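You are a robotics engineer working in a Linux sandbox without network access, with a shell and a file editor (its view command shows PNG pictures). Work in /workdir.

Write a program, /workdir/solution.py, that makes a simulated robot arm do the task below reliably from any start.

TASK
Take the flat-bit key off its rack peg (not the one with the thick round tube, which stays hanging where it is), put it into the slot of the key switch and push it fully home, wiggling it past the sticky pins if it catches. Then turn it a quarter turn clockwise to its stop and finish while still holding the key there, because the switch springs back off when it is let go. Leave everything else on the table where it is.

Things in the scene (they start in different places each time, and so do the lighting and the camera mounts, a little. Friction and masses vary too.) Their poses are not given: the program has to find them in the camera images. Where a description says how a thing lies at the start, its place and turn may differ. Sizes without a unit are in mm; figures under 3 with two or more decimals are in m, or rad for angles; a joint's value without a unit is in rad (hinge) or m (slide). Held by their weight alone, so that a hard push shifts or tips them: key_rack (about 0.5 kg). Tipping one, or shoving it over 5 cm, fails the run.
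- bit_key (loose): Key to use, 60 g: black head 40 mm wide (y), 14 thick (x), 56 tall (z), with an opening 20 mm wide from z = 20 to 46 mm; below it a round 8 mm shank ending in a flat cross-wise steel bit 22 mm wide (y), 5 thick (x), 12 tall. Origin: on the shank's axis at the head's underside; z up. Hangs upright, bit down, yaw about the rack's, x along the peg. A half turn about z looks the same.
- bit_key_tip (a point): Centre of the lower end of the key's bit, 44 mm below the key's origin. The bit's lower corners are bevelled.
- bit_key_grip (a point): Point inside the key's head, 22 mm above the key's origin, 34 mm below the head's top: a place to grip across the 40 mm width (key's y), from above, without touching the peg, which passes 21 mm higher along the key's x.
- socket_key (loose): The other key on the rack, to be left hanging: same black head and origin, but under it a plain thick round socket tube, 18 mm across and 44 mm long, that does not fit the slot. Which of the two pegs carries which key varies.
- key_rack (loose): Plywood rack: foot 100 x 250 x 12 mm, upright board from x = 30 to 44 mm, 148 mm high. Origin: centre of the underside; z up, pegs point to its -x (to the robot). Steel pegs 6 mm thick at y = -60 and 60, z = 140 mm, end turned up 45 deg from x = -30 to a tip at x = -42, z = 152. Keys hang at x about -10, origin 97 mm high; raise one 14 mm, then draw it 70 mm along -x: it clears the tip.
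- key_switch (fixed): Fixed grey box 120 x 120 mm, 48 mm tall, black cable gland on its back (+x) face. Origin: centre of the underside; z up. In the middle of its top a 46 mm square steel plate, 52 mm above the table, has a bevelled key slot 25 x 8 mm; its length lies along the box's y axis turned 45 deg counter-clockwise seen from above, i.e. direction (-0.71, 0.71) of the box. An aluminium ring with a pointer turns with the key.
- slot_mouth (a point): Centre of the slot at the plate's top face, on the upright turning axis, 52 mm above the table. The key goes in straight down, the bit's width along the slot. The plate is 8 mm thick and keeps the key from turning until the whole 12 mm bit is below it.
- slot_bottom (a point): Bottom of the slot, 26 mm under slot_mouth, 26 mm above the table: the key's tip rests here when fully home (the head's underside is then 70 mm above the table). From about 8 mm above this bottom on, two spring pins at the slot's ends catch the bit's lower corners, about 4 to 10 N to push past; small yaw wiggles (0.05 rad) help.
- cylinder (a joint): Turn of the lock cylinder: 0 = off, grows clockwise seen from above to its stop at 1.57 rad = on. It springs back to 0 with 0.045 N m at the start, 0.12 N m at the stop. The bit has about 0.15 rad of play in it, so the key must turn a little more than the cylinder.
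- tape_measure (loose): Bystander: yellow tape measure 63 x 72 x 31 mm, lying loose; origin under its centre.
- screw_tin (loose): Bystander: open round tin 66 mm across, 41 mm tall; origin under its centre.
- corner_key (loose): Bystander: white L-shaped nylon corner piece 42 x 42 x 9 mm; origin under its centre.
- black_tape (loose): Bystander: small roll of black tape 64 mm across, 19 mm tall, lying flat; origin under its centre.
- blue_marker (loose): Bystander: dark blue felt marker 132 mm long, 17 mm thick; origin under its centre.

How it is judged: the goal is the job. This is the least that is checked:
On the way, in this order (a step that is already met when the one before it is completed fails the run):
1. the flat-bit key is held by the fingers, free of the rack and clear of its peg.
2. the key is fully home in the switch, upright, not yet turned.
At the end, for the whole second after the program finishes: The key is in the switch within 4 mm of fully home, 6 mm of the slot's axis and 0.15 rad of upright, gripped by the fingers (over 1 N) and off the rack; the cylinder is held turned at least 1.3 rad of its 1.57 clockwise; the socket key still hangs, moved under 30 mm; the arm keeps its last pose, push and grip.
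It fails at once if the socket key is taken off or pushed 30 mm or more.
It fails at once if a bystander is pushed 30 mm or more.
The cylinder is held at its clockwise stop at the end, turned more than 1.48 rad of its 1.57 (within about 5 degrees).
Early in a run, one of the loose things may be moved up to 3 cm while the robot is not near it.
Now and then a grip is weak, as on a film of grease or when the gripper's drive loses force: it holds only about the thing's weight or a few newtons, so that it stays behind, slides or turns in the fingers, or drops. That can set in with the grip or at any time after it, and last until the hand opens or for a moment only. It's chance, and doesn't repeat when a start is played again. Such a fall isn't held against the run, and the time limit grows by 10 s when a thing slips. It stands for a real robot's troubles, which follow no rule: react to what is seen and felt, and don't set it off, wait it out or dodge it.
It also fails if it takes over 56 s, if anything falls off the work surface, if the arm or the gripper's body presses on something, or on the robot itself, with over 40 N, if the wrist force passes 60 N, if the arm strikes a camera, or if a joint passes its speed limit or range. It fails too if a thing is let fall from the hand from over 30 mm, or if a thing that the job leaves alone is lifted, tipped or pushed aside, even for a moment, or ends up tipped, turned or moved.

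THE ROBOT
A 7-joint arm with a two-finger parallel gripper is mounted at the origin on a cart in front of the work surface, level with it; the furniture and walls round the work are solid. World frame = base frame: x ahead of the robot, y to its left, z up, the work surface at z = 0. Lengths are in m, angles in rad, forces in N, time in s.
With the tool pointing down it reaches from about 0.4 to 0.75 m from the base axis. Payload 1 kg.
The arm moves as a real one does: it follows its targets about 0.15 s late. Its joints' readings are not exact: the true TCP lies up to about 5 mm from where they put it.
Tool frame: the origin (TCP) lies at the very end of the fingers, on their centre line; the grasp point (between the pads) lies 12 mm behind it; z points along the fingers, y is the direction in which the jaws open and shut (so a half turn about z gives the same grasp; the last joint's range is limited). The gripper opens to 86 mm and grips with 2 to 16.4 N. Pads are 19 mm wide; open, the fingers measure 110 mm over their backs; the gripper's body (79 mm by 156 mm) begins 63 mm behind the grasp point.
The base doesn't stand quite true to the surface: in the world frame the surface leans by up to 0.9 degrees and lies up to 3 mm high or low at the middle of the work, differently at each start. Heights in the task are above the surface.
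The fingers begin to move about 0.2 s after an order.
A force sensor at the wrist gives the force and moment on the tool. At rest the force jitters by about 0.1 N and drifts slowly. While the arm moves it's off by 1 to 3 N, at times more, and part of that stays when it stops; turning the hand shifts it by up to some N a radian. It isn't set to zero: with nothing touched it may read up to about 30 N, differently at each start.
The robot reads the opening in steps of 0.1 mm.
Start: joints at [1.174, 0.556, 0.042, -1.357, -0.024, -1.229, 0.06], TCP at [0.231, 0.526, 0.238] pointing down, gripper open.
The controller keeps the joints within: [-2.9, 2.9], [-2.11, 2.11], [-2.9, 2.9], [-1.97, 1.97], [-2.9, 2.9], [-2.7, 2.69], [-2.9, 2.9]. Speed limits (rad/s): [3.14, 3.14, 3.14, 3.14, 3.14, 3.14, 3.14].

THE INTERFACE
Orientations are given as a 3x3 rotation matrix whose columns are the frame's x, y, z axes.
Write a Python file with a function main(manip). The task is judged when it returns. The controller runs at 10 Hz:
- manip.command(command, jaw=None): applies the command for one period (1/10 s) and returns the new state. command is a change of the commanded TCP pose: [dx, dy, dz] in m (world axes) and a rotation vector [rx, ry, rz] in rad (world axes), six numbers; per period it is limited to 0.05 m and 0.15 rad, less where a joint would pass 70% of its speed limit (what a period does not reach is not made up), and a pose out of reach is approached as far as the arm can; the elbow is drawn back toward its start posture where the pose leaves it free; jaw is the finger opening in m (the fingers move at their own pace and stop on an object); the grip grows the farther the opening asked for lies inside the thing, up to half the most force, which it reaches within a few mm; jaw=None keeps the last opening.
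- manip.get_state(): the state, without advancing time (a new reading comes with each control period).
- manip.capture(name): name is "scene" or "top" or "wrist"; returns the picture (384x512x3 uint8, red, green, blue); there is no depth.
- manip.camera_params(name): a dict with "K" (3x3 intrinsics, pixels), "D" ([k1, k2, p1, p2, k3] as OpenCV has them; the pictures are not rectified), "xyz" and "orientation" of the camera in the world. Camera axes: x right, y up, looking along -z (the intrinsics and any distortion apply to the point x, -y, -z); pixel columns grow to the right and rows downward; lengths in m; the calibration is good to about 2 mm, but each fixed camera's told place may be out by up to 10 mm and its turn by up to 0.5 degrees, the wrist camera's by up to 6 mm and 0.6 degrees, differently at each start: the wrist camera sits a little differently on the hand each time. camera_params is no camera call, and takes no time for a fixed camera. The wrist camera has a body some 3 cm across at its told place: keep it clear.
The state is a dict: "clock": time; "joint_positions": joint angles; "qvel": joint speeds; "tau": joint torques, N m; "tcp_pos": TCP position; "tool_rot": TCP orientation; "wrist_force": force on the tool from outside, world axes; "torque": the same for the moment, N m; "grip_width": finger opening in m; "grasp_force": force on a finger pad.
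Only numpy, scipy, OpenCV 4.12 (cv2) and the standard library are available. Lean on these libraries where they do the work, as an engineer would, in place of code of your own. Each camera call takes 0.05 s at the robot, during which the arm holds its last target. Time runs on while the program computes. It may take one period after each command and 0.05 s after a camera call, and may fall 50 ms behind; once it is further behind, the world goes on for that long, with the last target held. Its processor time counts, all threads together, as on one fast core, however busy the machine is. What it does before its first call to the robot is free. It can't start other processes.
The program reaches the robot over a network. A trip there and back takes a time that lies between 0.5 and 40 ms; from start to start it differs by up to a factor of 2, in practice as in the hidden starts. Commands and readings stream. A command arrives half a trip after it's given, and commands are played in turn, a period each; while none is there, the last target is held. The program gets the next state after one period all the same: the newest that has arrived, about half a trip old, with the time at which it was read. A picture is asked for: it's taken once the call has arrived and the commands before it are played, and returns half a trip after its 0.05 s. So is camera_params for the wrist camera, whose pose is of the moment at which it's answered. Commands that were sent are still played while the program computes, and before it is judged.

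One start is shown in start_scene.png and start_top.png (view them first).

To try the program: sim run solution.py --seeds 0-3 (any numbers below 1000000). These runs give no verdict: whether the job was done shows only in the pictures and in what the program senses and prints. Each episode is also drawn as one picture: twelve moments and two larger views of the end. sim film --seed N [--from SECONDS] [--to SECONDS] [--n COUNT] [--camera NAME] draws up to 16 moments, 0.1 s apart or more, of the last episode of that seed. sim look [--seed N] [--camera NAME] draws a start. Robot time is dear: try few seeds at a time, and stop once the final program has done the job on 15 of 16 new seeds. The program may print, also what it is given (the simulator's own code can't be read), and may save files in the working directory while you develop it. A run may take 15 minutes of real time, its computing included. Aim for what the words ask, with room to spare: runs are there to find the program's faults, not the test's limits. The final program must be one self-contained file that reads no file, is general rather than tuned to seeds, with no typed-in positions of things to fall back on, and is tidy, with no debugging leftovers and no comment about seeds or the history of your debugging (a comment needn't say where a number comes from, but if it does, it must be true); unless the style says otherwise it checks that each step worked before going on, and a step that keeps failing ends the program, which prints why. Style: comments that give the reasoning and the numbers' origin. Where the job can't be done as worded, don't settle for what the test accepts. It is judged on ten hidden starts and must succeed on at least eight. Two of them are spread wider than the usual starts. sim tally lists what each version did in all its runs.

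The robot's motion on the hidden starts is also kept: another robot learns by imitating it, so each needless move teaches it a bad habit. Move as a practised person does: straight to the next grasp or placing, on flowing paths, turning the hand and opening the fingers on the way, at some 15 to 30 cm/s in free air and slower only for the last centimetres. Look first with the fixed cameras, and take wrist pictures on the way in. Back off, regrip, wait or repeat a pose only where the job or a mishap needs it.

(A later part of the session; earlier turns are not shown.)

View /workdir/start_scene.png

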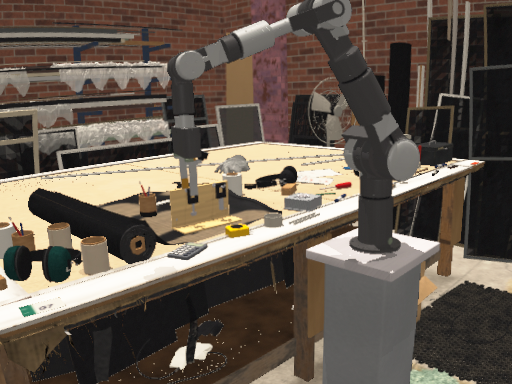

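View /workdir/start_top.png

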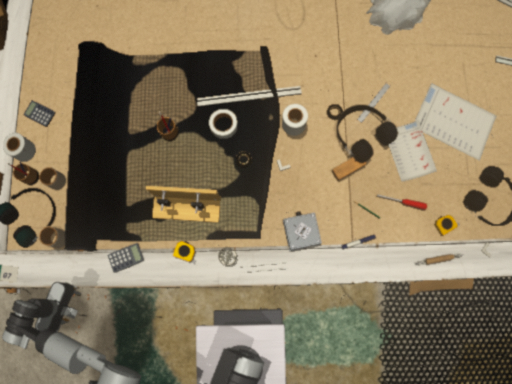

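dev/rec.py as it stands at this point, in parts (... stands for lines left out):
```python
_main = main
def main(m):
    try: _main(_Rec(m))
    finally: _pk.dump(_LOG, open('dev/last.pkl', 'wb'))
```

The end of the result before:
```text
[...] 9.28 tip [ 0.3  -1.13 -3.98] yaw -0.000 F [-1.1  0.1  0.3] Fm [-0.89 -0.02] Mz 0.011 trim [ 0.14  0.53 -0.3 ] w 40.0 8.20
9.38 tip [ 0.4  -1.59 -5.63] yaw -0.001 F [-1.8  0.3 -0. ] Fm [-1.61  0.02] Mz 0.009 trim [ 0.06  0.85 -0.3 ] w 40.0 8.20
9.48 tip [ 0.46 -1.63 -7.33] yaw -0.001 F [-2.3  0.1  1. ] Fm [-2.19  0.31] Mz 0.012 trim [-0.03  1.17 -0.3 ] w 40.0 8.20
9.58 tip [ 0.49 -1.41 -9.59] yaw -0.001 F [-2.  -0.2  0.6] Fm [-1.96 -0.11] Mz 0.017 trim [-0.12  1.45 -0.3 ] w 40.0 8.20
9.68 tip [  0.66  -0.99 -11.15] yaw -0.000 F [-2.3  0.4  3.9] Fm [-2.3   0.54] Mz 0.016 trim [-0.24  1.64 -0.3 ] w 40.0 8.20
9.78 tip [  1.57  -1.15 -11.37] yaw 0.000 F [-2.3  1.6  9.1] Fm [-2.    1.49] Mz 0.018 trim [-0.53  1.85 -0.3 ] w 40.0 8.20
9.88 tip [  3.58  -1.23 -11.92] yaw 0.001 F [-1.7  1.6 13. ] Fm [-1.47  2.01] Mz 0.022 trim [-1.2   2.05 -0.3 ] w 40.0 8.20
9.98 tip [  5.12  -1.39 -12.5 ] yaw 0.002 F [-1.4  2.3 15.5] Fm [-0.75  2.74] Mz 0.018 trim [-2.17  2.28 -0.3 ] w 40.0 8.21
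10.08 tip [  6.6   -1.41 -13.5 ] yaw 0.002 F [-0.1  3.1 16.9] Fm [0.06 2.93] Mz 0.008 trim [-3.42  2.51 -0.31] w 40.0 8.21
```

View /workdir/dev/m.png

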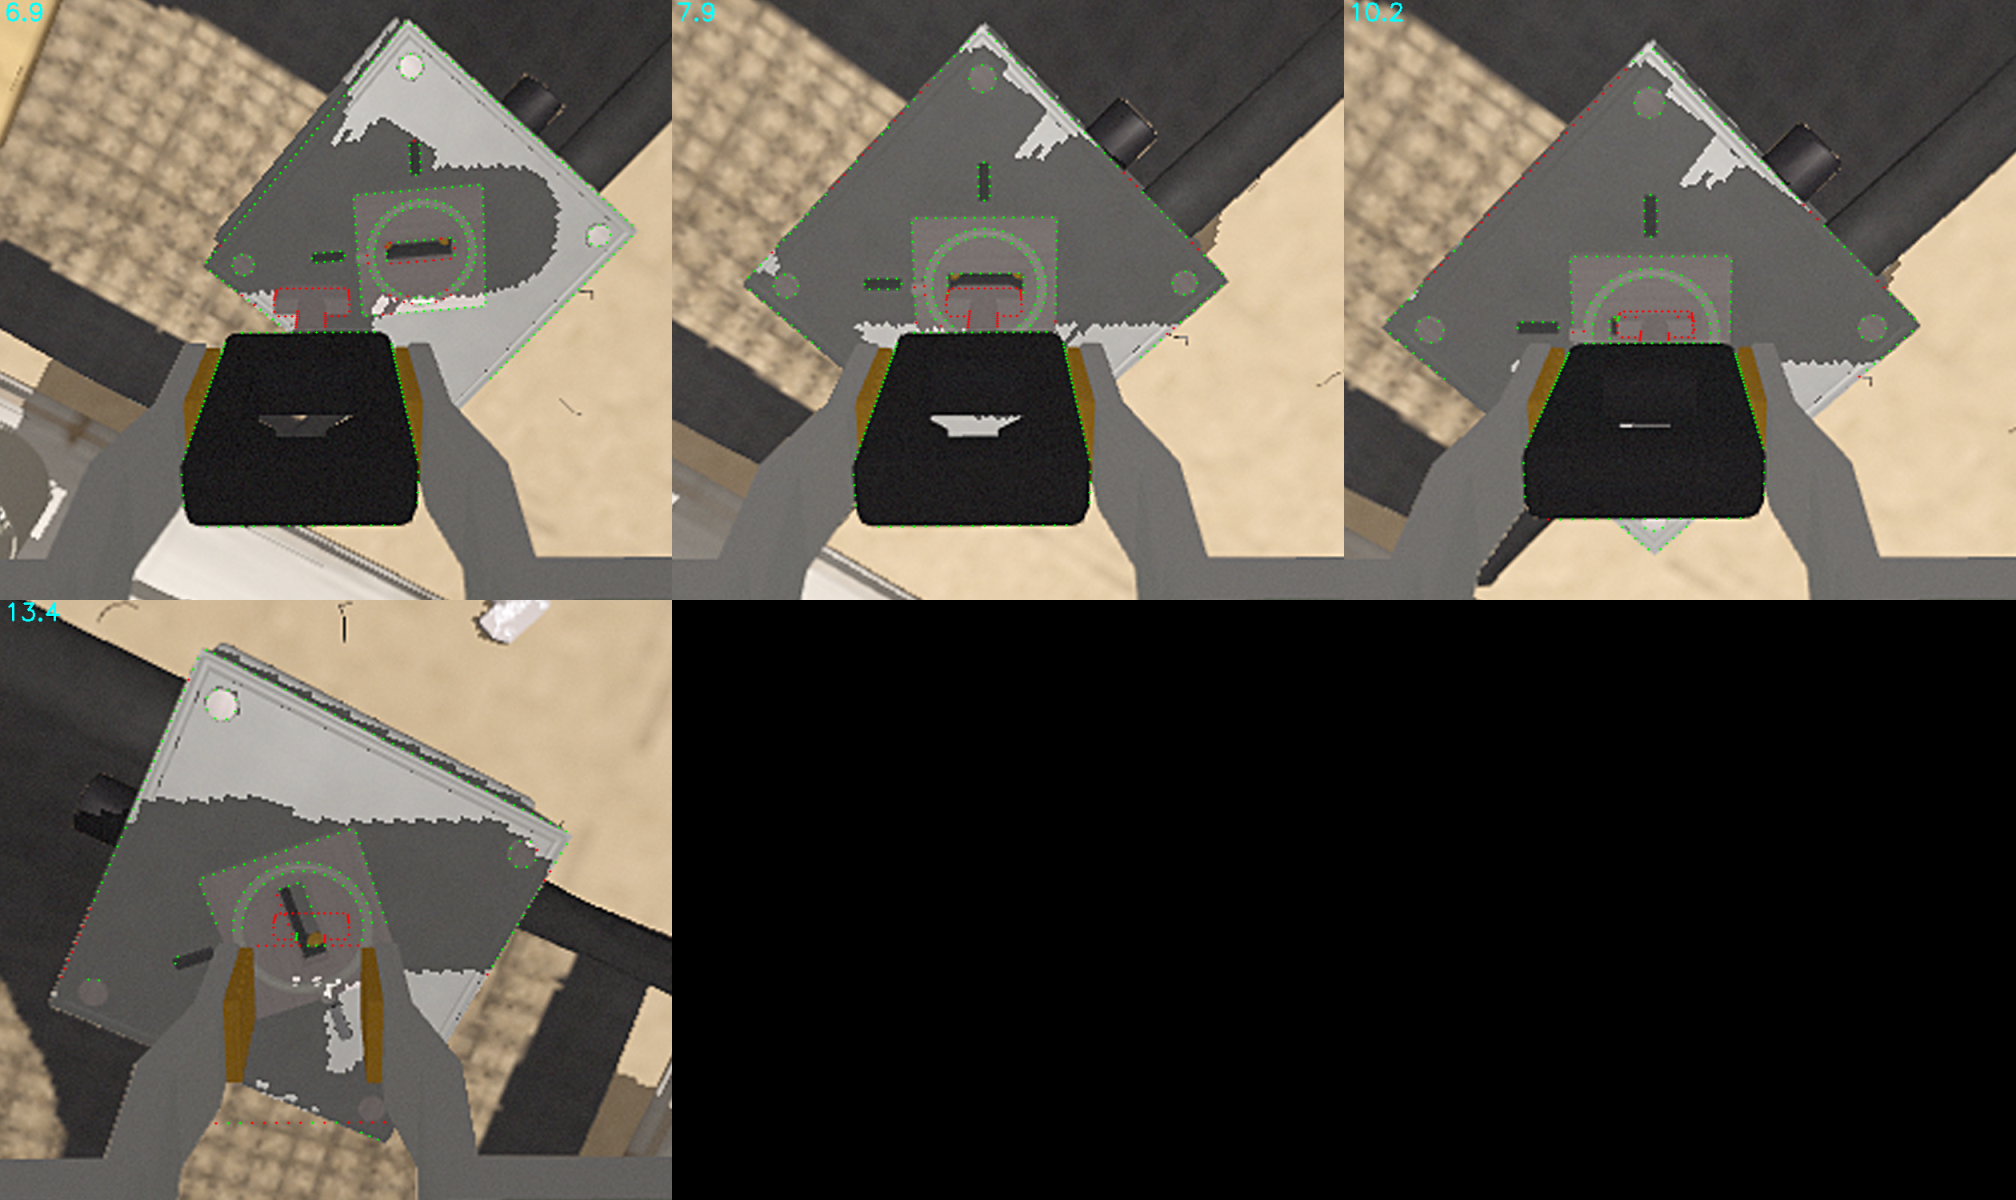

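```bash
cd /workdir; cat > solution.py <<'E'
"""Take the flat-bit key off its rack, push it into the key switch, turn it to the stop and hold it.

The top camera gives the rough places of rack and switch, the scene camera tells the two keys apart.
All close work is measured with the wrist camera, by fitting the outlines of known shapes to the
picture.  Finger pads, key and slot are seen by that one camera, so the errors of its mount and of
the joint readings drop out of the distances between them.

Frames have z up.  The "hand" frame is the tool frame turned half a turn about x: its origin is the
TCP, z runs up the fingers, the jaws move along y and the camera sits on the +x side.
Shapes are given in mm, everything else in m, rad, N and s.
"""
from collections import Counter, deque

import cv2
import numpy as np
from scipy.spatial.transform import Rotation

cv2.setNumThreads(1)  # processor time is charged for all threads together

MM = 1e-3
UP = np.array([0.0, 0.0, 1.0])
FLIP = np.diag([1.0, -1.0, -1.0])  # half a turn about x


# ---------------------------------------------------------------- geometry

def frame(pos=(0, 0, 0), rotvec=(0, 0, 0)):
    """A 4x4 transform."""
    T = np.eye(4)
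    T[:3, :3] = cv2.Rodrigues(np.asarray(rotvec, float))[0]
    T[:3, 3] = pos
    return T


def flipped(pos, orientation):
    """The robot's tool frame as a hand frame, or its camera frame as an OpenCV one."""
    T = frame(pos)
    T[:3, :3] = orientation @ FLIP
    return T


def to_matrix(pose):
    """A pose is (x, y, z, yaw, pitch, roll)."""
    return frame(pose[:3], (0, 0, pose[3])) @ frame(rotvec=(0, pose[4], 0)) @ frame(rotvec=(pose[5], 0, 0))


def to_pose(T):
    return np.r_[T[:3, 3], Rotation.from_matrix(T[:3, :3]).as_euler("ZYX")]


def apply(T, points):
    return np.asarray(points) @ T[:3, :3].T + T[:3, 3]


def shifted(pose, offset):
    return pose + np.r_[offset, 0, 0, 0]


def unit(v):
    return v / np.maximum(np.linalg.norm(v, axis=-1, keepdims=True), 1e-12)


def span(reach, step):
    n = round(reach / step)
    return np.arange(-n, n + 1) * step


def grid(x, y, z):
    return np.stack(np.meshgrid(x, y, z), -1).reshape(-1, 1, 3)


# ---------------------------------------------------------------- fitting shapes to pictures

class View:
    """A picture with the lens and pose of its camera, and the (part, frame) pairs that block it."""

    def __init__(self, image, lens, pose, screens=()):
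        self.lens, self.pose, self.eye, self.screens = lens, pose, pose[:3, 3], list(screens)
        self.image = cv2.GaussianBlur(image.astype(np.float32), (0, 0), 0.7)  # evens out jagged edges

    def project(self, points):
        # Plain numpy, because the searches project far too many points for cv2.projectPoints,
        # which also works out derivatives.  The lenses have only the first radial term.
        K, k1 = self.lens["K"], self.lens["D"][0]
        c = (points - self.eye) @ self.pose[:3, :3]
        x, y = (c[..., i] / np.maximum(c[..., 2], MM) for i in (0, 1))
        bend = 1 + k1 * np.minimum(x * x + y * y, 1.5)  # capped, so that far points stay outside
        return np.stack([x * bend * K[0, 0] + K[0, 2], y * bend * K[1, 1] + K[1, 2]], -1)

    def sample(self, pixels):
        return cv2.remap(self.image, pixels.astype(np.float32), None, cv2.INTER_LINEAR,
                         borderMode=cv2.BORDER_REPLICATE)

    def contains(self, pixels):
        return ((pixels > 3) & (pixels < np.array(self.image.shape[1::-1]) - 4)).all(-1)


# How a part stands out: the weights on the (red, green, blue) step from inside it to outside.
# Steel is less warm than wood; the orange pads have less blue than anything behind them.
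DARK, BRIGHT, STEEL, ORANGE, ANY = range(5)
OUTWARD = np.float32([[.58, .58, .58], [-.58, -.58, -.58], [1.4, 0, -1.4], [-.1, -.1, 1.4], [0, 0, 0]])


class Part:
    """A box with rounded edges (a rod if the radius fills it), in mm in the frame of its body."""

    def __init__(self, look, x, y, z, radius=0.0, yaw=0.0, body=0):
        limits = np.sort([x, y, z]) * MM
        self.look, self.body, self.radius = look, body, radius * MM
        self.pose = frame(rotvec=(0, 0, yaw)) @ frame(limits.mean(1))
        self.half = (limits[:, 1] - limits[:, 0]) / 2
        self.core = np.maximum(self.half - self.radius, 1e-5)
        self.solid = self.half.min() > 0  # flat marks hide nothing

    def outline(self, eye, spacing):
        """Points on the silhouette seen from eye, and its outward normals, in the body's frame."""
        eye = (eye - self.pose[:3, 3]) @ self.pose[:3, :3]
        points, normals = [np.empty((0, 3))], [np.empty((0, 3))]
        for a, b, c in ((0, 1, 2), (1, 2, 0), (2, 0, 1)):
            count = int(2 * self.core[a] / spacing + 0.5)
            for sb, sc in ((1, 1), (1, -1), (-1, 1), (-1, -1)):
                # An edge is on the silhouette if just one of its two faces looks at the eye.
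                if count == 0 or (sb * eye[b] > self.core[b]) == (sc * eye[c] > self.core[c]):
                    continue
                p, n = np.zeros((count, 3)), np.zeros(3)
                p[:, a] = ((np.arange(count) + 0.5) / count * 2 - 1) * self.core[a]
                p[:, b], p[:, c] = sb * self.core[b], sc * self.core[c]
                n[b], n[c] = eye[c] - p[0, c], p[0, b] - eye[b]
                n *= np.sign(n @ p[0]) / np.hypot(n[b], n[c])
                points.append(p + self.radius * n)
                normals.append(np.tile(n, (count, 1)))
        return apply(self.pose, np.vstack(points)), np.vstack(normals) @ self.pose[:3, :3].T

    def hides(self, body_frame, eye, points):
        """Which world points lie behind this part: their rays enter the box before reaching them."""
        T = body_frame @ self.pose
        start, rays = (eye - T[:3, 3]) @ T[:3, :3], (points - eye) @ T[:3, :3] + 1e-12
        t0, t1 = (-self.half - start) / rays, (self.half - start) / rays
        near, far = np.minimum(t0, t1).max(1), np.maximum(t0, t1).min(1)
        return (near < far) & (far > 0) & (near < 0.99)


class Disc(Part):
    """A flat round mark."""

    def __init__(self, look, x, y, z, radius):
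        super().__init__(look, (x, x), (y, y), (z, z), radius)

    def outline(self, eye, spacing):
        a = np.linspace(0, 2 * np.pi, max(8, int(2 * np.pi * self.radius / spacing)), endpoint=False)
        normals = np.c_[np.cos(a), np.sin(a), 0 * a]
        return self.pose[:3, 3] + self.radius * normals, normals


class Outline:
    """The visible silhouette points of some parts in one view."""

    def __init__(self, view, parts, frames, spacing):
        self.view = view
        rows = []
        for k, part in enumerate(parts):
            T = frames[part.body]
            p, n = part.outline((view.eye - T[:3, 3]) @ T[:3, :3], spacing)
            rows.append(np.c_[p, apply(T, p), n @ T[:3, :3].T, np.tile([k, part.body, part.look], (len(p), 1))])
        rows = np.vstack(rows)
        keep = view.contains(view.project(rows[:, 3:6]))
        for k, (part, T) in enumerate([(p, frames[p.body]) for p in parts] + view.screens):
            if part.solid:
                keep &= ~part.hides(T, view.eye, rows[:, 3:6]) | (rows[:, 9] == k)
        self.local, self.world, outward, labels = np.hsplit(rows[keep], 4)
        _, self.body, self.look = labels.astype(int).T
        self.usable = len(self.world) >= 10
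        self.pixels = view.project(self.world)
        along = view.project(self.world + MM * unit(np.cross(self.world - view.eye, outward))) - self.pixels
        across = view.project(self.world + MM * outward) - self.pixels
        self.normal = unit(along)[:, ::-1] * [1, -1]
        self.normal *= np.sign((across * self.normal).sum(1))[:, None]

    def moved(self, frames):
        """How far the points go along their normals (px) if the bodies take other frames."""
        T = np.asarray(frames)[self.body]
        world = np.einsum("nij,nj->ni", T[:, :3, :3], self.local) + T[:, :3, 3]
        return ((self.view.project(world) - self.pixels) * self.normal).sum(1)

    def contrast(self, pixels, gap):
        """The step across each point's edge and the brightness there; pixels is (tries, points, 2)."""
        inner, outer = (self.view.sample(pixels + side * gap * self.normal) for side in (-1, 1))
        step = outer - inner
        size = np.where(self.look == ANY, np.sqrt(np.einsum("knc,knc->kn", step, step)),
                        np.einsum("knc,nc->kn", step, OUTWARD[self.look]))
        return size, (inner[..., 1] + outer[..., 1]) / 2 + 25  # the 25 keeps noise in black small

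    def likeness(self, pixels, gap):
        """1 for a clear edge.  Relative, to hold in shadow; capped, so that no edge outvotes the rest."""
        size, level = self.contrast(pixels, gap)
        return np.clip(size / level / 0.4, -0.25, 1)

    def match(self, reach):
        """The distance (px) from each point to the best edge within reach, and a weight for it."""
        offsets = np.arange(-reach - 0.5, reach + 0.6, 0.5)
        size, level = self.contrast(self.pixels + offsets[:, None, None] * self.normal, 0.75)
        size = size / level.mean(0)
        mid = size[1:-1]
        nearness = np.exp(-0.5 * (offsets[1:-1, None] / reach) ** 2)
        rank = np.where((mid >= size[:-2]) & (mid >= size[2:]), np.minimum(mid, 0.4) * nearness, 0)
        k, i = rank.argmax(0) + 1, np.arange(size.shape[1])
        a, b, c = size[k - 1, i], size[k, i], size[k + 1, i]
        peak = offsets[k] + 0.25 * np.clip((a - c) / np.minimum(a - 2 * b + c, -1e-6), -1, 1)  # parabola
        return peak, np.clip((rank.max(0) - 0.03) / 0.1, 0, 1)


class Model:
    """Parts, the frames of their bodies as a function of parameters, and the parameters' spread.

    The parameters begin with the pose of the whole."""

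    def __init__(self, parts, sigma, frames=lambda q: [to_matrix(q)]):
        self.parts, self.sigma, self.frames = parts, np.array(sigma), frames

    def outline(self, view, q, spacing):
        return Outline(view, self.parts, self.frames(q), spacing)

    def search(self, view, starts, shifts, spacing, gap):
        """Try every shift of every start.  Returns the best parameters and their score (up to 1)."""
        best = starts[0], 0.0
        for q in starts:
            edge = self.outline(view, q, spacing)
            if edge.usable:
                score = edge.likeness(view.project(edge.world + shifts), gap).mean(1)
                if score.max() > best[1]:
                    best = np.r_[q[:3] + shifts[score.argmax(), 0], q[3:]], score.max()
        return best

    def fit(self, view, q, reaches, spacing, prior=None):
        """Pull the outline onto the picture's edges.  Returns the parameters and the share that fits."""
        prior = q if prior is None else prior
        for reach in reaches:
            edge = self.outline(view, q, spacing)
            if not edge.usable:
                return q, 0.0
            miss, weight = edge.match(reach)
            J = np.stack([edge.moved(self.frames(q + 0.01 * s)) / 0.01 for s in np.diag(self.sigma)], 1)
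            # Cauchy weights let go of shadow edges while the prior stays Gaussian, a mix that
            # scipy's named losses do not offer.  Neighbouring points share errors: each counts 1/4.
            step = np.zeros(len(q))
            for _ in range(5):
                w = 0.25 * weight / (max(0.5, reach / 4) ** 2 + (J @ step - miss) ** 2)
                step = np.linalg.solve(J.T * w @ J + np.eye(len(q)), J.T * w @ miss + (prior - q) / self.sigma)
            q = q + step * self.sigma
        return q, np.mean((weight > 0.3) & (np.abs(J @ step - miss) < 1.0))


def turned(q, angles):
    return [np.r_[q[:3], q[3] + a, q[4:]] for a in angles]


# ---------------------------------------------------------------- the things
# Sizes are the task's, except where a comment says that they were measured.

KEY_TIP = np.array([0, 0, -0.044])
KEY_WIDTH = 0.040
GRIP_HEIGHT = 0.012  # TCP above the key's origin: the pads' middle is then 2 mm over the named grip point
SLOT_MOUTH = np.array([0, 0, 0.052])
SLOT_DEPTH = 0.026
PEG_Y = (60, -60)


def key_parts(kind=None, body=0):
    parts = [Part(DARK, (-7, 7), (-20, 20), (0, 56), 3, body=body)]
    if kind == "bit":
        parts += [Part(STEEL, (-4, 4), (-4, 4), (-34, 4), 4, body=body),
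                  Part(STEEL, (-2.5, 2.5), (-11, 11), (-43, -32), 0.3, body=body)]
    if kind == "tube":
        parts += [Part(STEEL, (-9, 9), (-9, 9), (-47, 9), 9, body=body)]
    return parts


def rack_frames(q):
    """The rack, then its keys.  Each can slide, turn and swing where it rests on its peg."""
    T = to_matrix(q)
    return [T] + [T @ frame((k[0] - 0.010, k[1] + y * MM, 0.143), (0, 0, k[2]))
                  @ frame(rotvec=(k[3], k[4], 0)) @ frame((0, 0, -0.046))
                  for y, k in zip(PEG_Y, (q[6:11], q[11:16]))]


STANDING_SIGMA = [0.01, 0.01, 0.006, 0.1, 0.008, 0.008]  # on a surface that leans under 0.9 degrees
BARE_RACK = [Part(BRIGHT, (-50, 50), (-125, 125), (0, 12), 1), Part(ANY, (30, 44), (-125, 125), (12, 148), 1.5)]
BARE_RACK += [Part(STEEL, (-33, 30), (y - 3, y + 3), (137, 143), 3) for y in PEG_Y]
RACK = Model(BARE_RACK + key_parts(body=1) + key_parts(body=2),
             STANDING_SIGMA + [0.005, 0.002, 0.12, 0.03, 0.02] * 2, rack_frames)

# The switch's frame is turned with its slot, which lies along y.  Its marks are the plate, the slot
# under its bevel, the off and on ticks, the ring's two rims and the lid's screws; all but the
# first two were measured in wrist pictures, as was the lid.
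MARKS = [Part(BRIGHT, (-23, 23), (-23, 23), (52, 52)), Part(DARK, (-4, 4), (-12.5, 12.5), (50.3, 50.3)),
         Part(DARK, (27.8, 40), (-1.8, 1.8), (48.3, 48.3)), Part(DARK, (-1.8, 1.8), (27.8, 40), (48.3, 48.3)),
         Disc(BRIGHT, 0, 0, 53.2, 19.7), Disc(DARK, 0, 0, 53.2, 17.2)]
MARKS += [Disc(BRIGHT, x, y, 49.7, 4) for x, y in ((65.5, 0), (-65.5, 0), (0, 65.5), (0, -65.5))]
LID = Part(ANY, (-57, 57), (-57, 57), (42, 48), 1.5, yaw=-np.pi / 4)
SWITCH_FAR = Model([LID] + MARKS[:2], STANDING_SIGMA)
SWITCH = Model([LID] + MARKS, STANDING_SIGMA)
SWITCH_MARKS = Model(MARKS, STANDING_SIGMA)  # from above, the lid's edge is confused with the base's
# Where the slot is felt, less where it is seen, in the hand's frame; measured by touch in trial runs.
SIGHT_ERROR = np.array([-1.3, 0, -1.7]) * MM

# Between the pads the key can slide along x and z and pivot about y, but do little else.
HELD_SIGMA = [0.003, 0.001, 0.005, 0.04, 0.05, 0.02]


def pads(width):
    """The finger pads at this opening (measured in wrist pictures), spread as the camera's mount is."""
    w = width / MM / 2 - 0.2
    return Model([Part(ORANGE, (-9, 9), (s * w, s * (w + 3)), (1, 26.5)) for s in (1, -1)],
                 [0.004] * 3 + [0.003] * 3)


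def hand_parts(width):
    """Boxes round the palm and round each finger's tip and root."""
    w = width / MM / 2
    parts = [Part(ANY, (-42, 42), (-80, 80), (110, 300))]
    for s in (1, -1):
        parts += [Part(ANY, (-12, 12), (s * (w + 0.5), s * (w + 13)), (-1, 30)),
                  Part(ANY, (-15, 15), (s * (w + 3), s * (w + 35)), (30, 110))]
    return parts


def bit_evidence(view, rack):
    """Above 0 if the bit key looks to hang on the first peg and the tube on the second, else below."""
    total = 0.0
    for sign, kinds in ((1, ("bit", "tube")), (-1, ("tube", "bit"))):
        parts = BARE_RACK + key_parts(kinds[0], 1) + key_parts(kinds[1], 2)
        edge = Outline(view, parts, rack_frames(rack), 0.002)
        if edge.usable:
            likeness = edge.likeness(edge.pixels[None], 0.8)[0]
            for body in (1, 2):
                steel = (edge.look == STEEL) & (edge.body == body)
                total += sign * likeness[steel].sum() / (steel.sum() + 3)  # a few points count for little
    return total


# ---------------------------------------------------------------- first look from above

CELL = 4 * MM  # about one pixel of the top camera
PLAN_HALF, PLAN_MARGIN = 165, 32  # cells: the arm's reach with room to turn it, and half the rack's length


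def plan_candidates(view, height, yaws, scorer, count):
    """The best places for a pattern in a plan of the work area at this height, as poses."""
    a = span(PLAN_HALF * CELL, CELL)
    X, Y = np.meshgrid(a + 0.58, a, indexing="ij")  # centred on the middle of the arm's reach
    plan = np.log(view.sample(view.project(np.dstack([X, Y, np.full_like(X, height)]))) + 20)
    best, best_yaw = np.zeros(X.shape), np.zeros(X.shape)
    for yaw in yaws:
        turn = cv2.getRotationMatrix2D((PLAN_HALF, PLAN_HALF), -np.degrees(yaw), 1)
        score = np.pad(scorer(cv2.warpAffine(plan, turn, X.shape, borderMode=cv2.BORDER_REPLICATE)), PLAN_MARGIN)
        score = cv2.warpAffine(score, turn, X.shape, flags=cv2.WARP_INVERSE_MAP | cv2.INTER_LINEAR)
        best_yaw[score > best] = yaw
        best = np.maximum(best, score)
    best[(X < 0.33) | (np.hypot(X, Y) > 0.85)] = 0  # well out of reach
    found = []
    for _ in range(count):
        i = np.unravel_index(best.argmax(), best.shape)
        found.append(np.array([X[i], Y[i], 0, best_yaw[i], 0, 0]))
        best[np.hypot(X - X[i], Y - Y[i]) < 0.03] = 0
    return found


def box_means(plan):
    """A function that gives, for every cell, the plan's mean over a box (mm) placed relative to it."""
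    total = cv2.integral(plan, sdepth=cv2.CV_32F)
    size = len(plan) - 2 * PLAN_MARGIN

    def mean(*box):
        i0, i1, j0, j1 = (PLAN_MARGIN + 1 + round(v * MM / CELL) for v in box)
        a, b, c, d = (total[i:i + size, j:j + size] for i in (i0, i1) for j in (j0, j1))
        return (a - b - c + d) / ((i1 - i0) * (j1 - j0))
    return mean


def rack_pattern(plan):
    """Two heads darker than the wood beside them, and the board's bright top edge behind each."""
    mean = box_means(plan[..., 0])
    heads = [np.minimum(mean(-20, 0, y + 28, y + 40), mean(-20, 0, y - 40, y - 28)) - mean(-16, -4, y - 16, y + 16)
             for y in PEG_Y]
    board = [mean(32, 44, y - 56, y + 56) - (mean(48, 60, y - 56, y + 56) + mean(16, 28, y - 56, y + 56)) / 2
             for y in PEG_Y]
    return np.minimum(*heads).clip(0) * (np.minimum(*board) + 0.1).clip(0)


def switch_pattern(plan):
    """Four edges in a 120 mm square, plain inside but for a busy middle."""
    gx, gy = (np.minimum(cv2.transform(np.abs(cv2.Sobel(plan, -1, *d)), np.ones((1, 3))), 2)
              for d in ((0, 1), (1, 0)))
    across, busy = box_means(gx - gy), box_means(gx + gy)
    sides = [across(t - 4, t + 4, -48, 48) for t in (-60, 56)] + [-across(-48, 48, t - 4, t + 4) for t in (-60, 56)]
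    lid = (busy(-48, -36, -36, 36) + busy(36, 48, -36, 36) + busy(-36, 36, -48, -36) + busy(-36, 36, 36, 48)) / 4
    return (sum(sides) / 4 + np.minimum.reduce(sides)).clip(0) * (busy(-20, 20, -20, 20) - lid).clip(0)


def find_rack(top):
    places = plan_candidates(top, 0.145, span(0.8, 0.1), rack_pattern, 4)
    starts = [np.r_[q, np.zeros(10)] for place in places for q in turned(place, span(0.06, 0.03))]
    return RACK.search(top, starts, grid(span(0.008, 0.002), span(0.008, 0.002), 0), 0.01, 1.0)


def find_switch(top):
    # The box is square, so a quarter turn covers it: its gland is taken to point away from the robot.
    places = plan_candidates(top, 0.048, span(0.72, 0.12), switch_pattern, 3)
    starts = [q for place in places for q in turned(place, np.pi / 4 + span(0.08, 0.04))]
    return SWITCH_FAR.search(top, starts, grid(span(0.006, 0.002), span(0.006, 0.002), 0), 0.005, 1.0)


# ---------------------------------------------------------------- the arm

DT = 0.1
LAG = 0.16  # measured: the task's 0.15 s and the network
SMOOTHING = np.array([1, 2, 3, 2, 1]) / 9  # eases in and out over half a second, and rounds corners
WRIST_LEVER = 0.16  # force sensor to TCP, from measured moments against forces


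def interpolate(track, time):
    times, poses = zip(*track)
    return np.array([np.interp(time, times, column) for column in np.transpose(poses)])


class Arm:
    """Flowing motion: a lead pose runs straight at the goal and the hand follows its running average.

    Joint friction leaves the hand up to 4 mm off its target (measured).  That gap is tracked, as the
    difference between what was sent a lag ago and what is read now, and added to the target."""

    def __init__(self, manip):
        self.manip = manip
        self.track, self.sent = deque(maxlen=8), deque(maxlen=10)
        self.loads = deque(maxlen=3)
        self.pose = np.zeros(6)
        self.read(manip.get_state())
        self.sent.append((self.clock, self.pose))
        self.trim, self.jaw = np.zeros(6), None
        self.trimming = np.ones(6)  # set to 0 along axes in contact, where the gap is the push
        self.halt(self.pose)
        self.tare()

    def read(self, state):
        self.clock = state["clock"]
        self.hand = flipped(state["tcp_pos"], state["tool_rot"])
        self.pose = self.near(to_pose(self.hand))
        self.width, self.squeeze = state["grip_width"], state["grasp_force"]
        self.loads.append(np.r_[state["wrist_force"], state["torque"]])
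        self.track.append((self.clock, self.pose))

    def near(self, pose):
        """The same pose with its yaw within half a turn of the hand's."""
        return np.r_[pose[:3], np.unwrap([self.pose[3], pose[3]])[1], pose[4:]]

    def tare(self):
        self.zero = np.mean(self.loads, 0)

    def force_at(self, point):
        """The force on the hand if it acts at this point.  Its sideways part is worked out from the
        moment, which is some five times quieter than the force reading (measured)."""
        force, moment = np.split(self.loads[-1] - self.zero, 2)
        x, y, z = point - apply(self.hand, WRIST_LEVER * UP)
        return np.array([(moment[1] + x * force[2]) / z, (y * force[2] - moment[0]) / z, force[2]])

    def halt(self, pose):
        self.lead = self.ref = pose
        self.window = deque([pose] * len(SMOOTHING), maxlen=len(SMOOTHING))

    def nudge(self, offset):
        """Move at once, past the smoothing, as feedback from touch must."""
        self.lead = self.lead + offset
        self.window = deque([pose + offset for pose in self.window], maxlen=len(SMOOTHING))

    def tick(self):
        self.window.append(self.lead)
        before, self.ref = self.ref, SMOOTHING @ np.array(self.window)
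        last, target = self.sent[-1][1], self.ref + self.trim
        turn = Rotation.from_euler("ZYX", target[3:]) * Rotation.from_euler("ZYX", last[3:]).inv()
        self.read(self.manip.command(np.r_[target[:3] - last[:3], turn.as_rotvec()], self.jaw))
        self.sent.extend([(max(self.clock - DT, self.sent[-1][0]), last), (self.clock, target)])
        # At speed, the doubt about the lag would swamp the gap, so it is then tracked more slowly.
        rate = np.maximum(np.abs(self.ref - before), np.abs(self.ref - self.pose) / 2) / DT
        doubt = (rate / [0.04, 0.04, 0.04, 0.2, 0.2, 0.2]) ** 2 + (np.linalg.norm(rate[:3]) / 0.12) ** 2
        gap = interpolate(self.sent, self.clock - LAG) - self.pose
        self.trim = self.trim + self.trimming * 0.5 / (1 + doubt) * (gap - self.trim)

    def advance(self, goal, speed, spin=1.0):
        """One period toward the goal.  True once the lead is there; the hand comes about 0.4 s later."""
        gap = goal - self.lead
        time = max(np.linalg.norm(gap[:3]) / speed, np.linalg.norm(gap[3:]) / spin, DT)
        self.lead = self.lead + gap * DT / time
        self.tick()
        return time <= DT

    def move(self, goal, speed):
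        while not self.advance(goal, speed):
            pass

    def wait(self, done, seconds):
        for _ in range(round(seconds / DT)):
            if done():
                break
            self.tick()
        return done()

    def settle(self, within):
        self.wait(lambda: np.linalg.norm(self.pose[:3] - self.lead[:3]) < within
                  and np.linalg.norm(self.pose[3:] - self.lead[3:]) < 0.03, 0.8)

    def distance(self, pose):
        """From the hand to a pose, seen from above."""
        return np.linalg.norm(pose[:2] - self.pose[:2])


# ---------------------------------------------------------------- the job

OPEN, SHUT = 0.064, 0.025  # 12 mm to spare on each side of the head; well inside it, so that a loss shows
FIRM = 6.0  # a sound grip reads 8.2 N, half the gripper's most
CRUISE = 0.28


class GiveUp(Exception):
    pass


class Job:
    """The steps of the job.  Each checks its work and returns the step to take next."""

    def __init__(self, manip):
        self.manip = manip
        top, scene = self.fixed_view("top"), self.fixed_view("scene")
        self.rack, rack_score = find_rack(top)
        self.switch, switch_score = find_switch(top)
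        if min(rack_score, switch_score) < 0.35:  # the true ones scored 0.55 and more in trials
            raise GiveUp("the top camera does not show the rack and the switch")
        self.lens = manip.camera_params("wrist")
        self.arm = Arm(manip)
        self.mount = self.measure_mount()

        # The two fixed cameras disagree by some cm, so the rack is first lined up in the scene picture.
        scene.screens = [(part, self.arm.hand) for part in hand_parts(self.arm.width)]
        shifts = grid(span(0.048, 0.003), span(0.033, 0.003), 0) @ scene.pose[:3, :3].T
        q, _ = RACK.search(scene, [self.rack], shifts, 0.008, 1.0)
        self.evidence = bit_evidence(scene, RACK.fit(scene, q, (2, 1.5), 0.003)[0])

        self.held = None  # the key's pose in the hand's frame
        self.aim = np.zeros(3)  # what touch has added to the slot's seen place
        self.switch_seen = False
        self.mishaps = Counter()

    def run(self):
        step = self.reach
        while step:
            step = step()

    def mishap(self, what, limit=3):
        self.mishaps[what] += 1
        print(f"{self.arm.clock:.1f} s: {what}")
        if self.mishaps[what] > limit:
            raise GiveUp(f"{what}, {limit + 1} times")

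    # ---- seeing

    def fixed_view(self, name):
        lens = self.manip.camera_params(name)
        return View(self.manip.capture(name), lens, flipped(lens["xyz"], lens["orientation"]))

    def measure_mount(self):
        """The wrist camera's frame in the hand: the told one, corrected by where it sees the pads."""
        told = np.linalg.inv(self.arm.hand) @ flipped(self.lens["xyz"], self.lens["orientation"])
        view, model = View(self.manip.capture("wrist"), self.lens, told), pads(self.arm.width)
        shifts = grid(span(0.012, 0.001), span(0.012, 0.001), 0) @ told[:3, :3].T
        q, _ = model.search(view, [np.zeros(6)], shifts, 0.002, 1.5)
        q, share = model.fit(view, q, (5, 3, 2, 1.5), 0.001, prior=np.zeros(6))
        if share < 0.5:
            raise GiveUp("the wrist camera does not show the finger pads")
        return np.linalg.inv(to_matrix(q)) @ told

    def look(self):
        """A wrist picture, posed where the hand was when the 0.05 s camera call began."""
        image = self.manip.capture("wrist")
        self.arm.read(self.manip.get_state())
        hand = to_matrix(interpolate(self.arm.track, self.arm.clock - 0.06))
        return View(image, self.lens, hand @ self.mount, [(part, hand) for part in hand_parts(self.arm.width)])

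    def see_rack(self, view, wide):
        q = np.r_[self.rack[:4], np.zeros(12)]
        if wide:  # the top camera may be 25 mm out, and the rack may have been moved 30 mm since
            shifts = grid(span(0.055, 0.005), span(0.055, 0.005), 0)
            q, _ = RACK.search(view, turned(q, span(0.07, 0.07)), shifts, 0.016, 3.0)
        shifts = grid(span(0.006, 0.002), span(0.006, 0.002), span(0.012, 0.004) if wide else span(0.004, 0.004))
        q, _ = RACK.search(view, turned(q, span(0.04 * wide, 0.04)), shifts, 0.012, 1.5)
        q, share = RACK.fit(view, q, (5, 3, 2), 0.004)
        if share < 0.5:
            return False
        self.rack = q
        self.evidence += bit_evidence(view, q)
        return True

    def see_held(self, view):
        """Measure the key in the hand by its head (the bit can't be told from the steel plate).

        Returns how far it has moved there since it was last seen."""
        hand = view.pose @ np.linalg.inv(self.mount)
        local = View.__new__(View)
        local.__dict__.update(view.__dict__, pose=self.mount, eye=self.mount[:3, 3],
                              screens=[(part, np.eye(4)) for part in hand_parts(self.arm.width)])
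        head, before = Model(key_parts(), HELD_SIGMA), self.held
        q, share = head.fit(local, before, (6, 3, 2), 0.002)
        if share < 0.8:
            starts = [np.array([-0.024 * np.sin(a), 0, 0.012 - 0.024 * np.cos(a), 0, a, 0])
                      for a in before[4] + span(0.6, 0.1)]
            shifts = grid(span(0.012, 0.002), 0, span(0.03, 0.002) - 0.012)
            other, other_share = head.fit(local, head.search(local, starts, shifts, 0.004, 2.5)[0], (6, 3, 2), 0.002)
            if other_share > share + 0.1:
                q, share = other, other_share
        if share > 0.4:
            self.held = q
        view.screens += [(part, hand @ to_matrix(self.held)) for part in key_parts("bit")]
        return np.linalg.norm(apply(to_matrix(self.held), KEY_TIP) - apply(to_matrix(before), KEY_TIP))

    def see_switch(self, view):
        q = np.r_[self.switch[:4], 0, 0]
        if not self.switch_seen:
            shifts = grid(span(0.033, 0.003), span(0.033, 0.003), 0)
            q, _ = SWITCH.search(view, turned(q, span(0.06, 0.06)), shifts, 0.008, 2.0)
        q, share = SWITCH_MARKS.fit(view, q, (4, 2.5, 1.5), 0.002)
        self.switch_seen = share > 0.6
        if self.switch_seen:
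            self.switch = q
            self.sight_error = (view.pose @ np.linalg.inv(self.mount))[:3, :3] @ SIGHT_ERROR
        return self.switch_seen

    # ---- where things are

    sight_error = np.zeros(3)

    def peg(self):
        return 0 if self.evidence > 0 else 1

    def grasp_pose(self, above=0.0):
        key = rack_frames(self.rack)[1 + self.peg()]
        return np.r_[apply(key, GRIP_HEIGHT * UP) + above * UP, to_pose(key)[3], 0, 0]

    def mouth(self):
        return apply(to_matrix(self.switch), SLOT_MOUTH) + self.sight_error

    def tip(self):
        return apply(self.arm.hand @ to_matrix(self.held), KEY_TIP)

    def depth(self):
        return self.mouth()[2] - self.tip()[2]

    def key_turn(self):
        """How far the key is turned clockwise from the slot."""
        return self.switch[3] - to_pose(self.arm.hand @ to_matrix(self.held))[3]

    def slot_pose(self, above):
        """The hand's pose that stands the key upright, in line with the slot, its tip this far over it."""
        key = frame(self.mouth() + self.aim + above * UP - KEY_TIP, (0, 0, self.switch[3]))
        return self.arm.near(to_pose(key @ np.linalg.inv(to_matrix(self.held))))

    def holding(self):
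        return self.arm.width > KEY_WIDTH - 0.004

    # ---- the hand

    def close(self):
        """Grip the head.  True if the fingers stop at its width and press firmly."""
        arm = self.arm
        arm.jaw = SHUT
        self.held = np.array([0, 0, -GRIP_HEIGHT, 0, 0, 0])
        return arm.wait(lambda: arm.squeeze > FIRM and abs(arm.width - KEY_WIDTH) < 0.0008, 1.0)

    def release(self):
        self.arm.jaw = OPEN
        self.arm.wait(lambda: self.arm.width > OPEN - 0.008, 1.0)

    # ---- the steps

    def reach(self):
        """Fly to a point over the bit key, finding the rack in a wrist picture on the way."""
        arm, seen = self.arm, False
        arm.jaw = OPEN
        while True:
            hover = self.grasp_pose(0.08)  # the fingertips pass 35 mm over the heads
            left = np.linalg.norm(hover[:2] - arm.lead[:2])
            there = arm.advance(hover, np.clip(2.5 * left, 0.12, CRUISE))
            if seen and there:
                return self.grip
            if not seen and arm.distance(hover) < 0.12:
                seen = self.see_rack(self.look(), wide=True)
                if not seen:
                    self.mishap("the wrist camera does not show the rack", 6)

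    def grip(self):
        """Come down round the head, with a close look that also confirms which key it is."""
        arm, peg = self.arm, self.peg()
        while arm.pose[2] > self.grasp_pose(0.068)[2]:
            arm.advance(self.grasp_pose(), 0.11)
        before = self.grasp_pose()
        if not self.see_rack(self.look(), wide=False) or self.peg() != peg \
                or np.linalg.norm(self.grasp_pose()[:3] - before[:3]) > 0.008:
            self.mishap("the bit key is not where it seemed")
            arm.move(np.r_[arm.lead[:2], self.grasp_pose(0.08)[2], arm.lead[3:]], 0.15)
            return self.reach
        arm.move(self.grasp_pose(), 0.11)
        arm.settle(0.005)  # the fingers start 0.2 s late, by when the hand is there
        while not self.close():
            self.mishap("the grip on the hanging key is not firm")
            self.release()
        return self.unhook

    def unhook(self):
        """Raise the key and draw it off its peg, watching that it comes along and does not snag."""
        arm, start = self.arm, self.arm.lead
        out = -to_matrix(self.rack)[:3, 0]
        # 16 mm puts the peg and its tip midway in the head's opening; 70 mm is the task's draw.
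        raised = shifted(start, 0.016 * UP)
        clear = shifted(raised, 0.07 * out)
        arm.tare()
        arm.move(raised, 0.06)
        arm.wait(lambda: arm.pose[2] > start[2] + 0.004, 0.5)
        checked, trouble = False, None
        while not trouble:
            there = arm.advance(clear, 0.12 if checked else 0.05)
            drawn = (arm.pose[:3] - start[:3]) @ out
            if not checked and (arm.pose[2] > start[2] + 0.013 or drawn > 0.006):
                checked = True
                self.see_held(self.look())
                key_z = apply(arm.hand, self.held[:3])[2]
                if key_z - rack_frames(self.rack)[1 + self.peg()][2, 3] < arm.pose[2] - start[2] - 0.005:
                    trouble = "the key slid in the fingers on its peg"
            if arm.squeeze < FIRM or not self.holding():
                trouble = "the grip gave way on the peg"
            elif arm.force_at(arm.pose[:3] + 0.035 * UP) @ out < -3:  # more would drag the rack
                trouble = "the key snagged on its peg"
            elif there and checked and not trouble:
                return self.carry
        self.mishap(trouble)
        arm.halt(arm.ref)
        arm.move(raised, 0.06)
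        arm.move(start, 0.06)
        arm.settle(0.003)
        self.release()
        arm.move(self.grasp_pose(0.075), 0.12)
        arm.settle(0.01)
        return self.grip

    def way_round_rack(self):
        """A point to pass on the way to the switch, if the straight way brushes the rack."""
        rack = to_matrix(self.rack)
        start, end = (apply(np.linalg.inv(rack), p[:3]) for p in (self.arm.lead, self.slot_pose(0.03)))
        side = np.sign(end[1] - start[1])
        # The other peg's tip and the board's end; the fingers reach 33 mm from the TCP.
        corners = np.array([[-0.045, -PEG_Y[self.peg()] * MM], [0.03, side * 0.125]])
        for via in [start] + [np.array([-0.095, side * y, end[2]]) for y in np.arange(0.06, 0.21, 0.02)]:
            line = np.linspace(via[:2], end[:2], 40)
            if np.linalg.norm(line[:, None] - corners, axis=2).min() > 0.048 \
                    and not ((line[:, 0] > -0.06) & (np.abs(line[:, 1]) < 0.06)).any():
                break
        return apply(rack, via)

    def carry(self):
        """Take the key to 30 mm over the slot, turning it on the way."""
        arm = self.arm
        via, goal = self.way_round_rack(), self.slot_pose(0.03)
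        first, second = np.linalg.norm(via - arm.lead[:3]), np.linalg.norm(goal[:3] - via)
        via = np.r_[via, arm.lead[3:] + (goal[3:] - arm.lead[3:]) * first / (first + second)]
        passed, seen = first < MM, False
        while self.holding():
            if not passed:
                passed = arm.advance(via, 0.24)
                continue
            hover = self.slot_pose(0.03)
            left = np.linalg.norm(hover[:2] - arm.lead[:2])
            if arm.advance(hover, np.clip(2.5 * left, 0.08, 0.24)) and seen:
                return self.insert
            if not seen and arm.distance(hover) < 0.07:
                view = self.look()
                self.see_held(view)
                seen = self.see_switch(view)
                if not seen:
                    self.mishap("the wrist camera does not show the switch", 6)
        return self.lost

    def insert(self):
        """Lower the key in one slow movement, taking the last aim on the way."""
        arm = self.arm
        while self.holding() and self.depth() < -0.024:
            arm.advance(self.slot_pose(0.015), 0.025)
        view = self.look()
        self.see_held(view)
        if not self.see_switch(view):
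            self.mishap("the wrist camera does not show the switch", 6)
            return self.insert
        while self.holding() and self.depth() < -0.005:
            # Still off by more than the bevel forgives: sink no further than just over the plate.
            astray = np.linalg.norm((self.tip() - self.mouth())[:2]) > 0.003
            arm.advance(self.slot_pose(0.008 if astray else -0.01), 0.025)
        arm.tare()
        return self.push if self.holding() else self.lost

    def yield_sideways(self, force, dead):
        """Give way to a sideways force, of which 2 N pivots the key in the fingers (measured).

        The arm gives 1 mm to about 2 N, so this takes away about half of it each period."""
        give = np.clip(0.25 * MM * (force[:2] - np.clip(force[:2], -dead, dead)), -MM, MM)
        self.arm.nudge(np.r_[give, 0, 0, 0, 0])

    def push(self):
        """Push the key down the slot by feel, wiggling it if the pins hold it up."""
        arm = self.arm
        across = to_matrix(self.switch)[:3, 0]
        wall, stuck, wiggle, touched = 0.0, 0, 0.0, False
        arm.halt(arm.ref)
        arm.trimming[2] = 0
        for _ in range(60):
            force, depth = arm.force_at(self.tip()), self.depth()
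            if not self.holding():
                return self.lost
            touched |= force[2] > 2.5 or np.linalg.norm(force[:2]) > 0.5
            if touched:
                arm.trimming[:] = 0
                self.yield_sideways(force, 0.3)
            if force[2] < 2.5 and abs(force @ across) > 0.5:
                wall = np.sign(force @ across)
            if force[2] > 3.5 and depth < 0.014:  # short of the pins, at 18 mm, nothing should hold it
                return self.aim_again(wall * across)
            sank = arm.track[-2][1][2] - arm.pose[2]
            stuck = stuck + 1 if force[2] > 5 and sank < 0.5 * MM else 0
            if stuck and depth > SLOT_DEPTH - 0.003 or depth > SLOT_DEPTH + 0.004:
                break
            # 0.05 rad to and fro, as the task advises, once the pins have stopped it.
            swing = 0.05 * np.sin(np.pi * (stuck - 1) / 3) if stuck else 0.0
            # Up to 2 cm/s, easing off toward 13 N, which is over the pins' 10 N; the arm gives 1 mm to 3 N.
            down = np.clip((13 - force[2]) * 0.15 * MM, -MM, 2 * MM)
            arm.nudge(np.array([0, 0, -down, swing - wiggle, 0, 0]))
            wiggle = swing
            arm.tick()
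        arm.halt(np.r_[arm.ref[:2], max(arm.ref[2], arm.pose[2] - 0.002), arm.ref[3] - wiggle, arm.ref[4:]])
        arm.tick()
        view = self.look()
        moved = self.see_held(view)
        self.see_switch(view)
        if self.depth() < SLOT_DEPTH - 0.003 or moved > 0.004 or arm.squeeze < FIRM:
            self.mishap("the key is not home in a firm grip")
            return self.regrip
        return self.turn

    def aim_again(self, away):
        """The bit stands on the plate, or on the rim of the narrower keyway that is felt under it.
        Lift it free and try beside that spot: away from a wall if one was felt, else each side in turn."""
        arm, depth = self.arm, self.depth()
        self.mishap("the bit caught on the way in", 6)
        tries = self.mishaps["the bit caught on the way in"]
        if away.any():
            self.aim = away * (away @ (self.tip() - self.mouth()) + 1.3 * MM)
        else:
            self.aim = to_matrix(self.switch)[:3, 0] * MM * (-1) ** tries * (1.0 + 0.5 * ((tries - 1) // 2))
        arm.halt(shifted(arm.pose, 0.003 * UP))
        arm.tick()
        arm.tick()
        view = self.look()
        self.see_held(view)
        self.see_switch(view)
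        arm.trimming[:] = 1
        arm.move(self.slot_pose(0.003 - self.depth() if depth > 0.005 else 0.005), 0.03)
        arm.settle(0.0007)
        return self.push

    def regrip(self):
        """Let go of the key, which stands in the slot and springs back to off, and grip it afresh."""
        arm, depth = self.arm, min(self.depth(), SLOT_DEPTH)
        self.release()
        arm.trimming[:] = 1
        arm.halt(arm.pose)
        self.held, self.aim = np.array([0, 0, -GRIP_HEIGHT, 0, 0, 0]), np.zeros(3)
        arm.move(self.slot_pose(-depth), 0.08)
        arm.settle(0.002)
        arm.tare()
        if not self.close():
            self.mishap("the grip on the standing key is not firm")
            return self.regrip
        view = self.look()
        self.see_held(view)
        self.see_switch(view)
        return self.push

    def turn(self):
        """Turn clockwise about the slot's axis until the stop is felt, and stay there."""
        arm = self.arm
        arm.halt(arm.ref)
        arm.trimming[:] = [0, 0, 0, 0, 1, 1]
        twists = deque(maxlen=4)
        for _ in range(60):
            force, angle = arm.force_at(self.tip()), self.key_turn()
            twist = (arm.loads[-1] - arm.zero)[5]
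            # A head that turns between the pads prises them apart.
            if arm.squeeze < FIRM or abs(arm.width - KEY_WIDTH) > 0.0009 or angle > 1.95:
                break
            # The spring grows by 0.05 N m over a whole radian; the stop adds 0.1 N m in 0.02 rad (measured).
            if angle > 1.55 and twist > min(twists) + 0.09:
                arm.halt(np.r_[arm.ref[:3], arm.pose[3] - 0.012, arm.ref[4:]])
                arm.tick()
                arm.tick()
                view = self.look()
                self.see_held(view)
                self.see_switch(view)
                if self.key_turn() > 1.62 and self.depth() > SLOT_DEPTH - 0.003 and arm.squeeze > FIRM:
                    print(f"{arm.clock:.1f} s: the key is held at the stop, turned {self.key_turn():.2f} rad")
                    return None
                break
            twists.append(twist)
            self.yield_sideways(force, 0.8)
            arm.nudge(np.array([0, 0, np.clip((force[2] - 3) * 0.08 * MM, -MM, MM), 0, 0, 0]))  # 3 N keep it home
            # Brisk to near the stop, which the key meets at 1.57 rad plus its play, then gently.
            ahead = angle + arm.pose[3] - arm.lead[3]
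            step = np.clip(1.6 - ahead, 0.025, 0.11)
            swung = apply(frame(self.tip(), (0, 0, -step)), arm.pose[:3] - self.tip()) - arm.pose[:3]
            arm.lead = arm.lead + np.r_[swung, -step, 0, 0]
            arm.tick()
        self.mishap("the key slipped in the turn")
        arm.halt(arm.ref)
        return self.regrip

    def lost(self):
        raise GiveUp("the key fell")


def main(manip):
    try:
        Job(manip).run()
    except GiveUp as reason:
        print(f"Stopped: {reason}.")
E
cat > dev/rec.py <<'E'

import pickle as _pk, os as _os, time as _time
_LOG = []
np.set_printoptions(precision=2, suppress=True, linewidth=220)
def NOTE(**k): _LOG.append(('note', k))
class _Rec:
    def __init__(s, m): s.m = m; s.job=None
    def command(s, c, jaw=None):
        jaw=_fault(s,jaw)
        r = s.m.command(c, jaw); _LOG.append(('cmd', np.array(c), jaw, r))
        j=_J[0]
        if j is not None and hasattr(j,'mishaps'):
            a=j.arm; NOTE(ref=a.ref, trim=a.trim.copy(), zero=a.zero, step=_J[1], h=j.held, mouth=j.mouth(), syaw=j.switch[3], aim=j.aim)
        return r
    def get_state(s):
        r = s.m.get_state(); _LOG.append(('state', r)); return r
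    def capture(s, n):
        r = s.m.capture(n); _LOG.append(('img', n, r)); return r
    def camera_params(s, n):
        r = s.m.camera_params(n); _LOG.append(('par', n, r)); return r
def _fault(s,jaw): return jaw
_J=[None,None]; _SH=[None]
_f0=Model.fit
def _fit(s,*a,**k):
    r=_f0(s,*a,**k); _SH[0]=round(float(r[1]),2); return r
Model.fit=_fit
def _wrap(name,after=None,step=False):
    f=getattr(Job,name,None)
    if f is None: return
    def g(s,*a,**k):
        _J[0]=s
        if step: _J[1]=name; print('%.2f >'%s.arm.clock,name)
        t=_time.process_time(); r=f(s,*a,**k)
        if after: after(s,r,round(_time.process_time()-t,2))
        return r
    setattr(Job,name,g)
def _rel(s):
    return '' if s.held is None else ((s.tip()-s.mouth())@to_matrix(s.switch)[:3,:3]*1e3, round(s.key_turn(),3))
_wrap('look',lambda s,v,t:NOTE(view=v.pose,hand=v.pose@np.linalg.inv(s.mount),width=s.arm.width,mount=s.mount))
_wrap('see_rack',lambda s,r,t:(NOTE(rack=s.rack),print('   %.2f rack'%s.arm.clock,r,_SH[0],s.rack[:4]*1e3,'key',s.grasp_pose()[:4]*1e3,'ev %.2f'%s.evidence,t)))
_wrap('see_held',lambda s,r,t:(NOTE(held=s.held),print('   %.2f held'%s.arm.clock,_SH[0],s.held*1e3,t)))
_wrap('see_switch',lambda s,r,t:(NOTE(switch=s.switch),print('   %.2f switch'%s.arm.clock,r,_SH[0],s.switch[:4]*1e3,_rel(s),t)))
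_wrap('__init__',lambda s,r,t:print('top',s.rack[:4],s.switch[:4],'ev %.2f'%s.evidence,t))
for _n in 'reach grip unhook carry insert push regrip turn lost pick_up'.split(): _wrap(_n,step=True)
_main = main
def main(m):
    try: _main(_Rec(m))
    finally: _pk.dump(_LOG, open('dev/last.pkl', 'wb'))
E
cat > dev/go.sh <<'E'
#!/bin/bash
cd /workdir; tag=$1; shift; mkdir -p dev/runs
cat solution.py dev/rec.py $FAULT > dev/prog.py
for s in "$@"; do sim run dev/prog.py --seeds $s | grep -v '^1 run' | tee dev/runs/${tag}_$s.txt; mv dev/last.pkl dev/runs/${tag}_$s.pkl; done
E
cat > dev/show.py <<'E'
import sys; sys.path.insert(0,'.')
from solution import *
import pickle
np.set_printoptions(precision=2,suppress=True,linewidth=200)
def draw(raw,edges,box,f=2.4,reach=2):
    im=cv2.resize(raw[...,::-1],None,fx=f,fy=f,interpolation=cv2.INTER_CUBIC)
    for e in edges:
        if not e.usable: continue
        sh,w=e.match(reach)
        for p,s,ww in zip(e.pixels,sh,w):
            cv2.circle(im,tuple(int(v) for v in ((p+.5)*f-.5)*16),16,(0,255,0) if ww>.3 and abs(s)<1 else (0,0,255),-1,cv2.LINE_AA,4)
    x,y,w,h=[int(v*f) for v in box]; return im[y:y+h,x:x+w].copy()
def shots(name):
    L=pickle.load(open('dev/runs/%s.pkl'%name,'rb')); out=[];st=None
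    lens=[e[2] for e in L if e[0]=='par' and e[1]=='wrist'][0]
    for e in L:
        if e[0]=='img' and e[1]=='wrist': img=e[2]
        if e[0] in('cmd','state'): st=e[-1]
        if e[0]=='note':
            n=e[1]
            if 'view' in n: out.append(dict(n,raw=img,lens=lens,v=View(img,lens,n['view'],[(p,n['hand']) for p in hand_parts(n['width'])]),t=st['clock']))
            elif out and 'ref' not in n: out[-1].update(n)
    return out
if __name__=='__main__':
    ims=[]; full='full' in sys.argv
    S=shots(sys.argv[1])
    if len(sys.argv)>3: S=S[int(sys.argv[2]):int(sys.argv[3])]
    for s in S:
        v=s['v']; E=[]
        if 'rack' in s: E.append(RACK.outline(v,s['rack'],.004))
        if 'lying' in s: E.append(Outline(v,key_parts('bit'),[s['lying']],.002))
        if 'held' in s:
            K=s['hand']@to_matrix(s['held']); E.append(Outline(v,key_parts('bit'),[K],.002)); v.screens+=[(p,K) for p in key_parts('bit')]
        if 'switch' in s: E.append(SWITCH_MARKS.outline(v,s['switch'],.003))
        im=draw(s['raw'],E,(0,0,512,384),1.3) if full else draw(s['raw'],E,(110,90,280,250)); cv2.putText(im,'%.1f'%s['t'],(5,25),0,1,(255,255,0),2); ims.append(im)
    while len(ims)%3: ims.append(ims[0]*0)
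    cv2.imwrite('dev/m.png',np.vstack([np.hstack(ims[i:i+3]) for i in range(0,len(ims),3)]))
E
cat > dev/tl.py <<'E'
from show import *
name,t0,t1=sys.argv[1],float(sys.argv[2]),float(sys.argv[3])
L=pickle.load(open('dev/runs/%s.pkl'%name,'rb'))
for i,e in enumerate(L):
    if e[0]=='cmd' and t0<=e[3]['clock']<=t1:
        s=e[3]; n=L[i+1][1]; H=flipped(s['tcp_pos'],s['tool_rot']); R=frame(rotvec=(0,0,n['syaw']))[:3,:3]
        K=H@to_matrix(n['h']) if n['h'] is not None else H; tip=apply(K,KEY_TIP)
        f,m=np.split(np.r_[s['wrist_force'],s['torque']]-n['zero'],2); x,y,z=tip-apply(H,WRIST_LEVER*UP)
        F=np.array([(m[1]+x*f[2])/z,(y*f[2]-m[0])/z,f[2]])
        print('%.2f %-6s'%(s['clock'],n['step']),'tip',(tip-n['mouth'])@R*1e3,'turn %.3f'%(n['syaw']-to_pose(K)[3]),'F',F@R,'Mz %.3f'%m[2],'err',((s['tcp_pos']-n['ref'][:3])@R*1e3).round(1),'trim',(n['trim'][:3]@R*1e3).round(1),'w %.1f %.1f'%(s['grip_width']*1e3,s['grasp_force']))
E
dev/go.sh b 3 11; python3 dev/tl.py b_3 6 20
```

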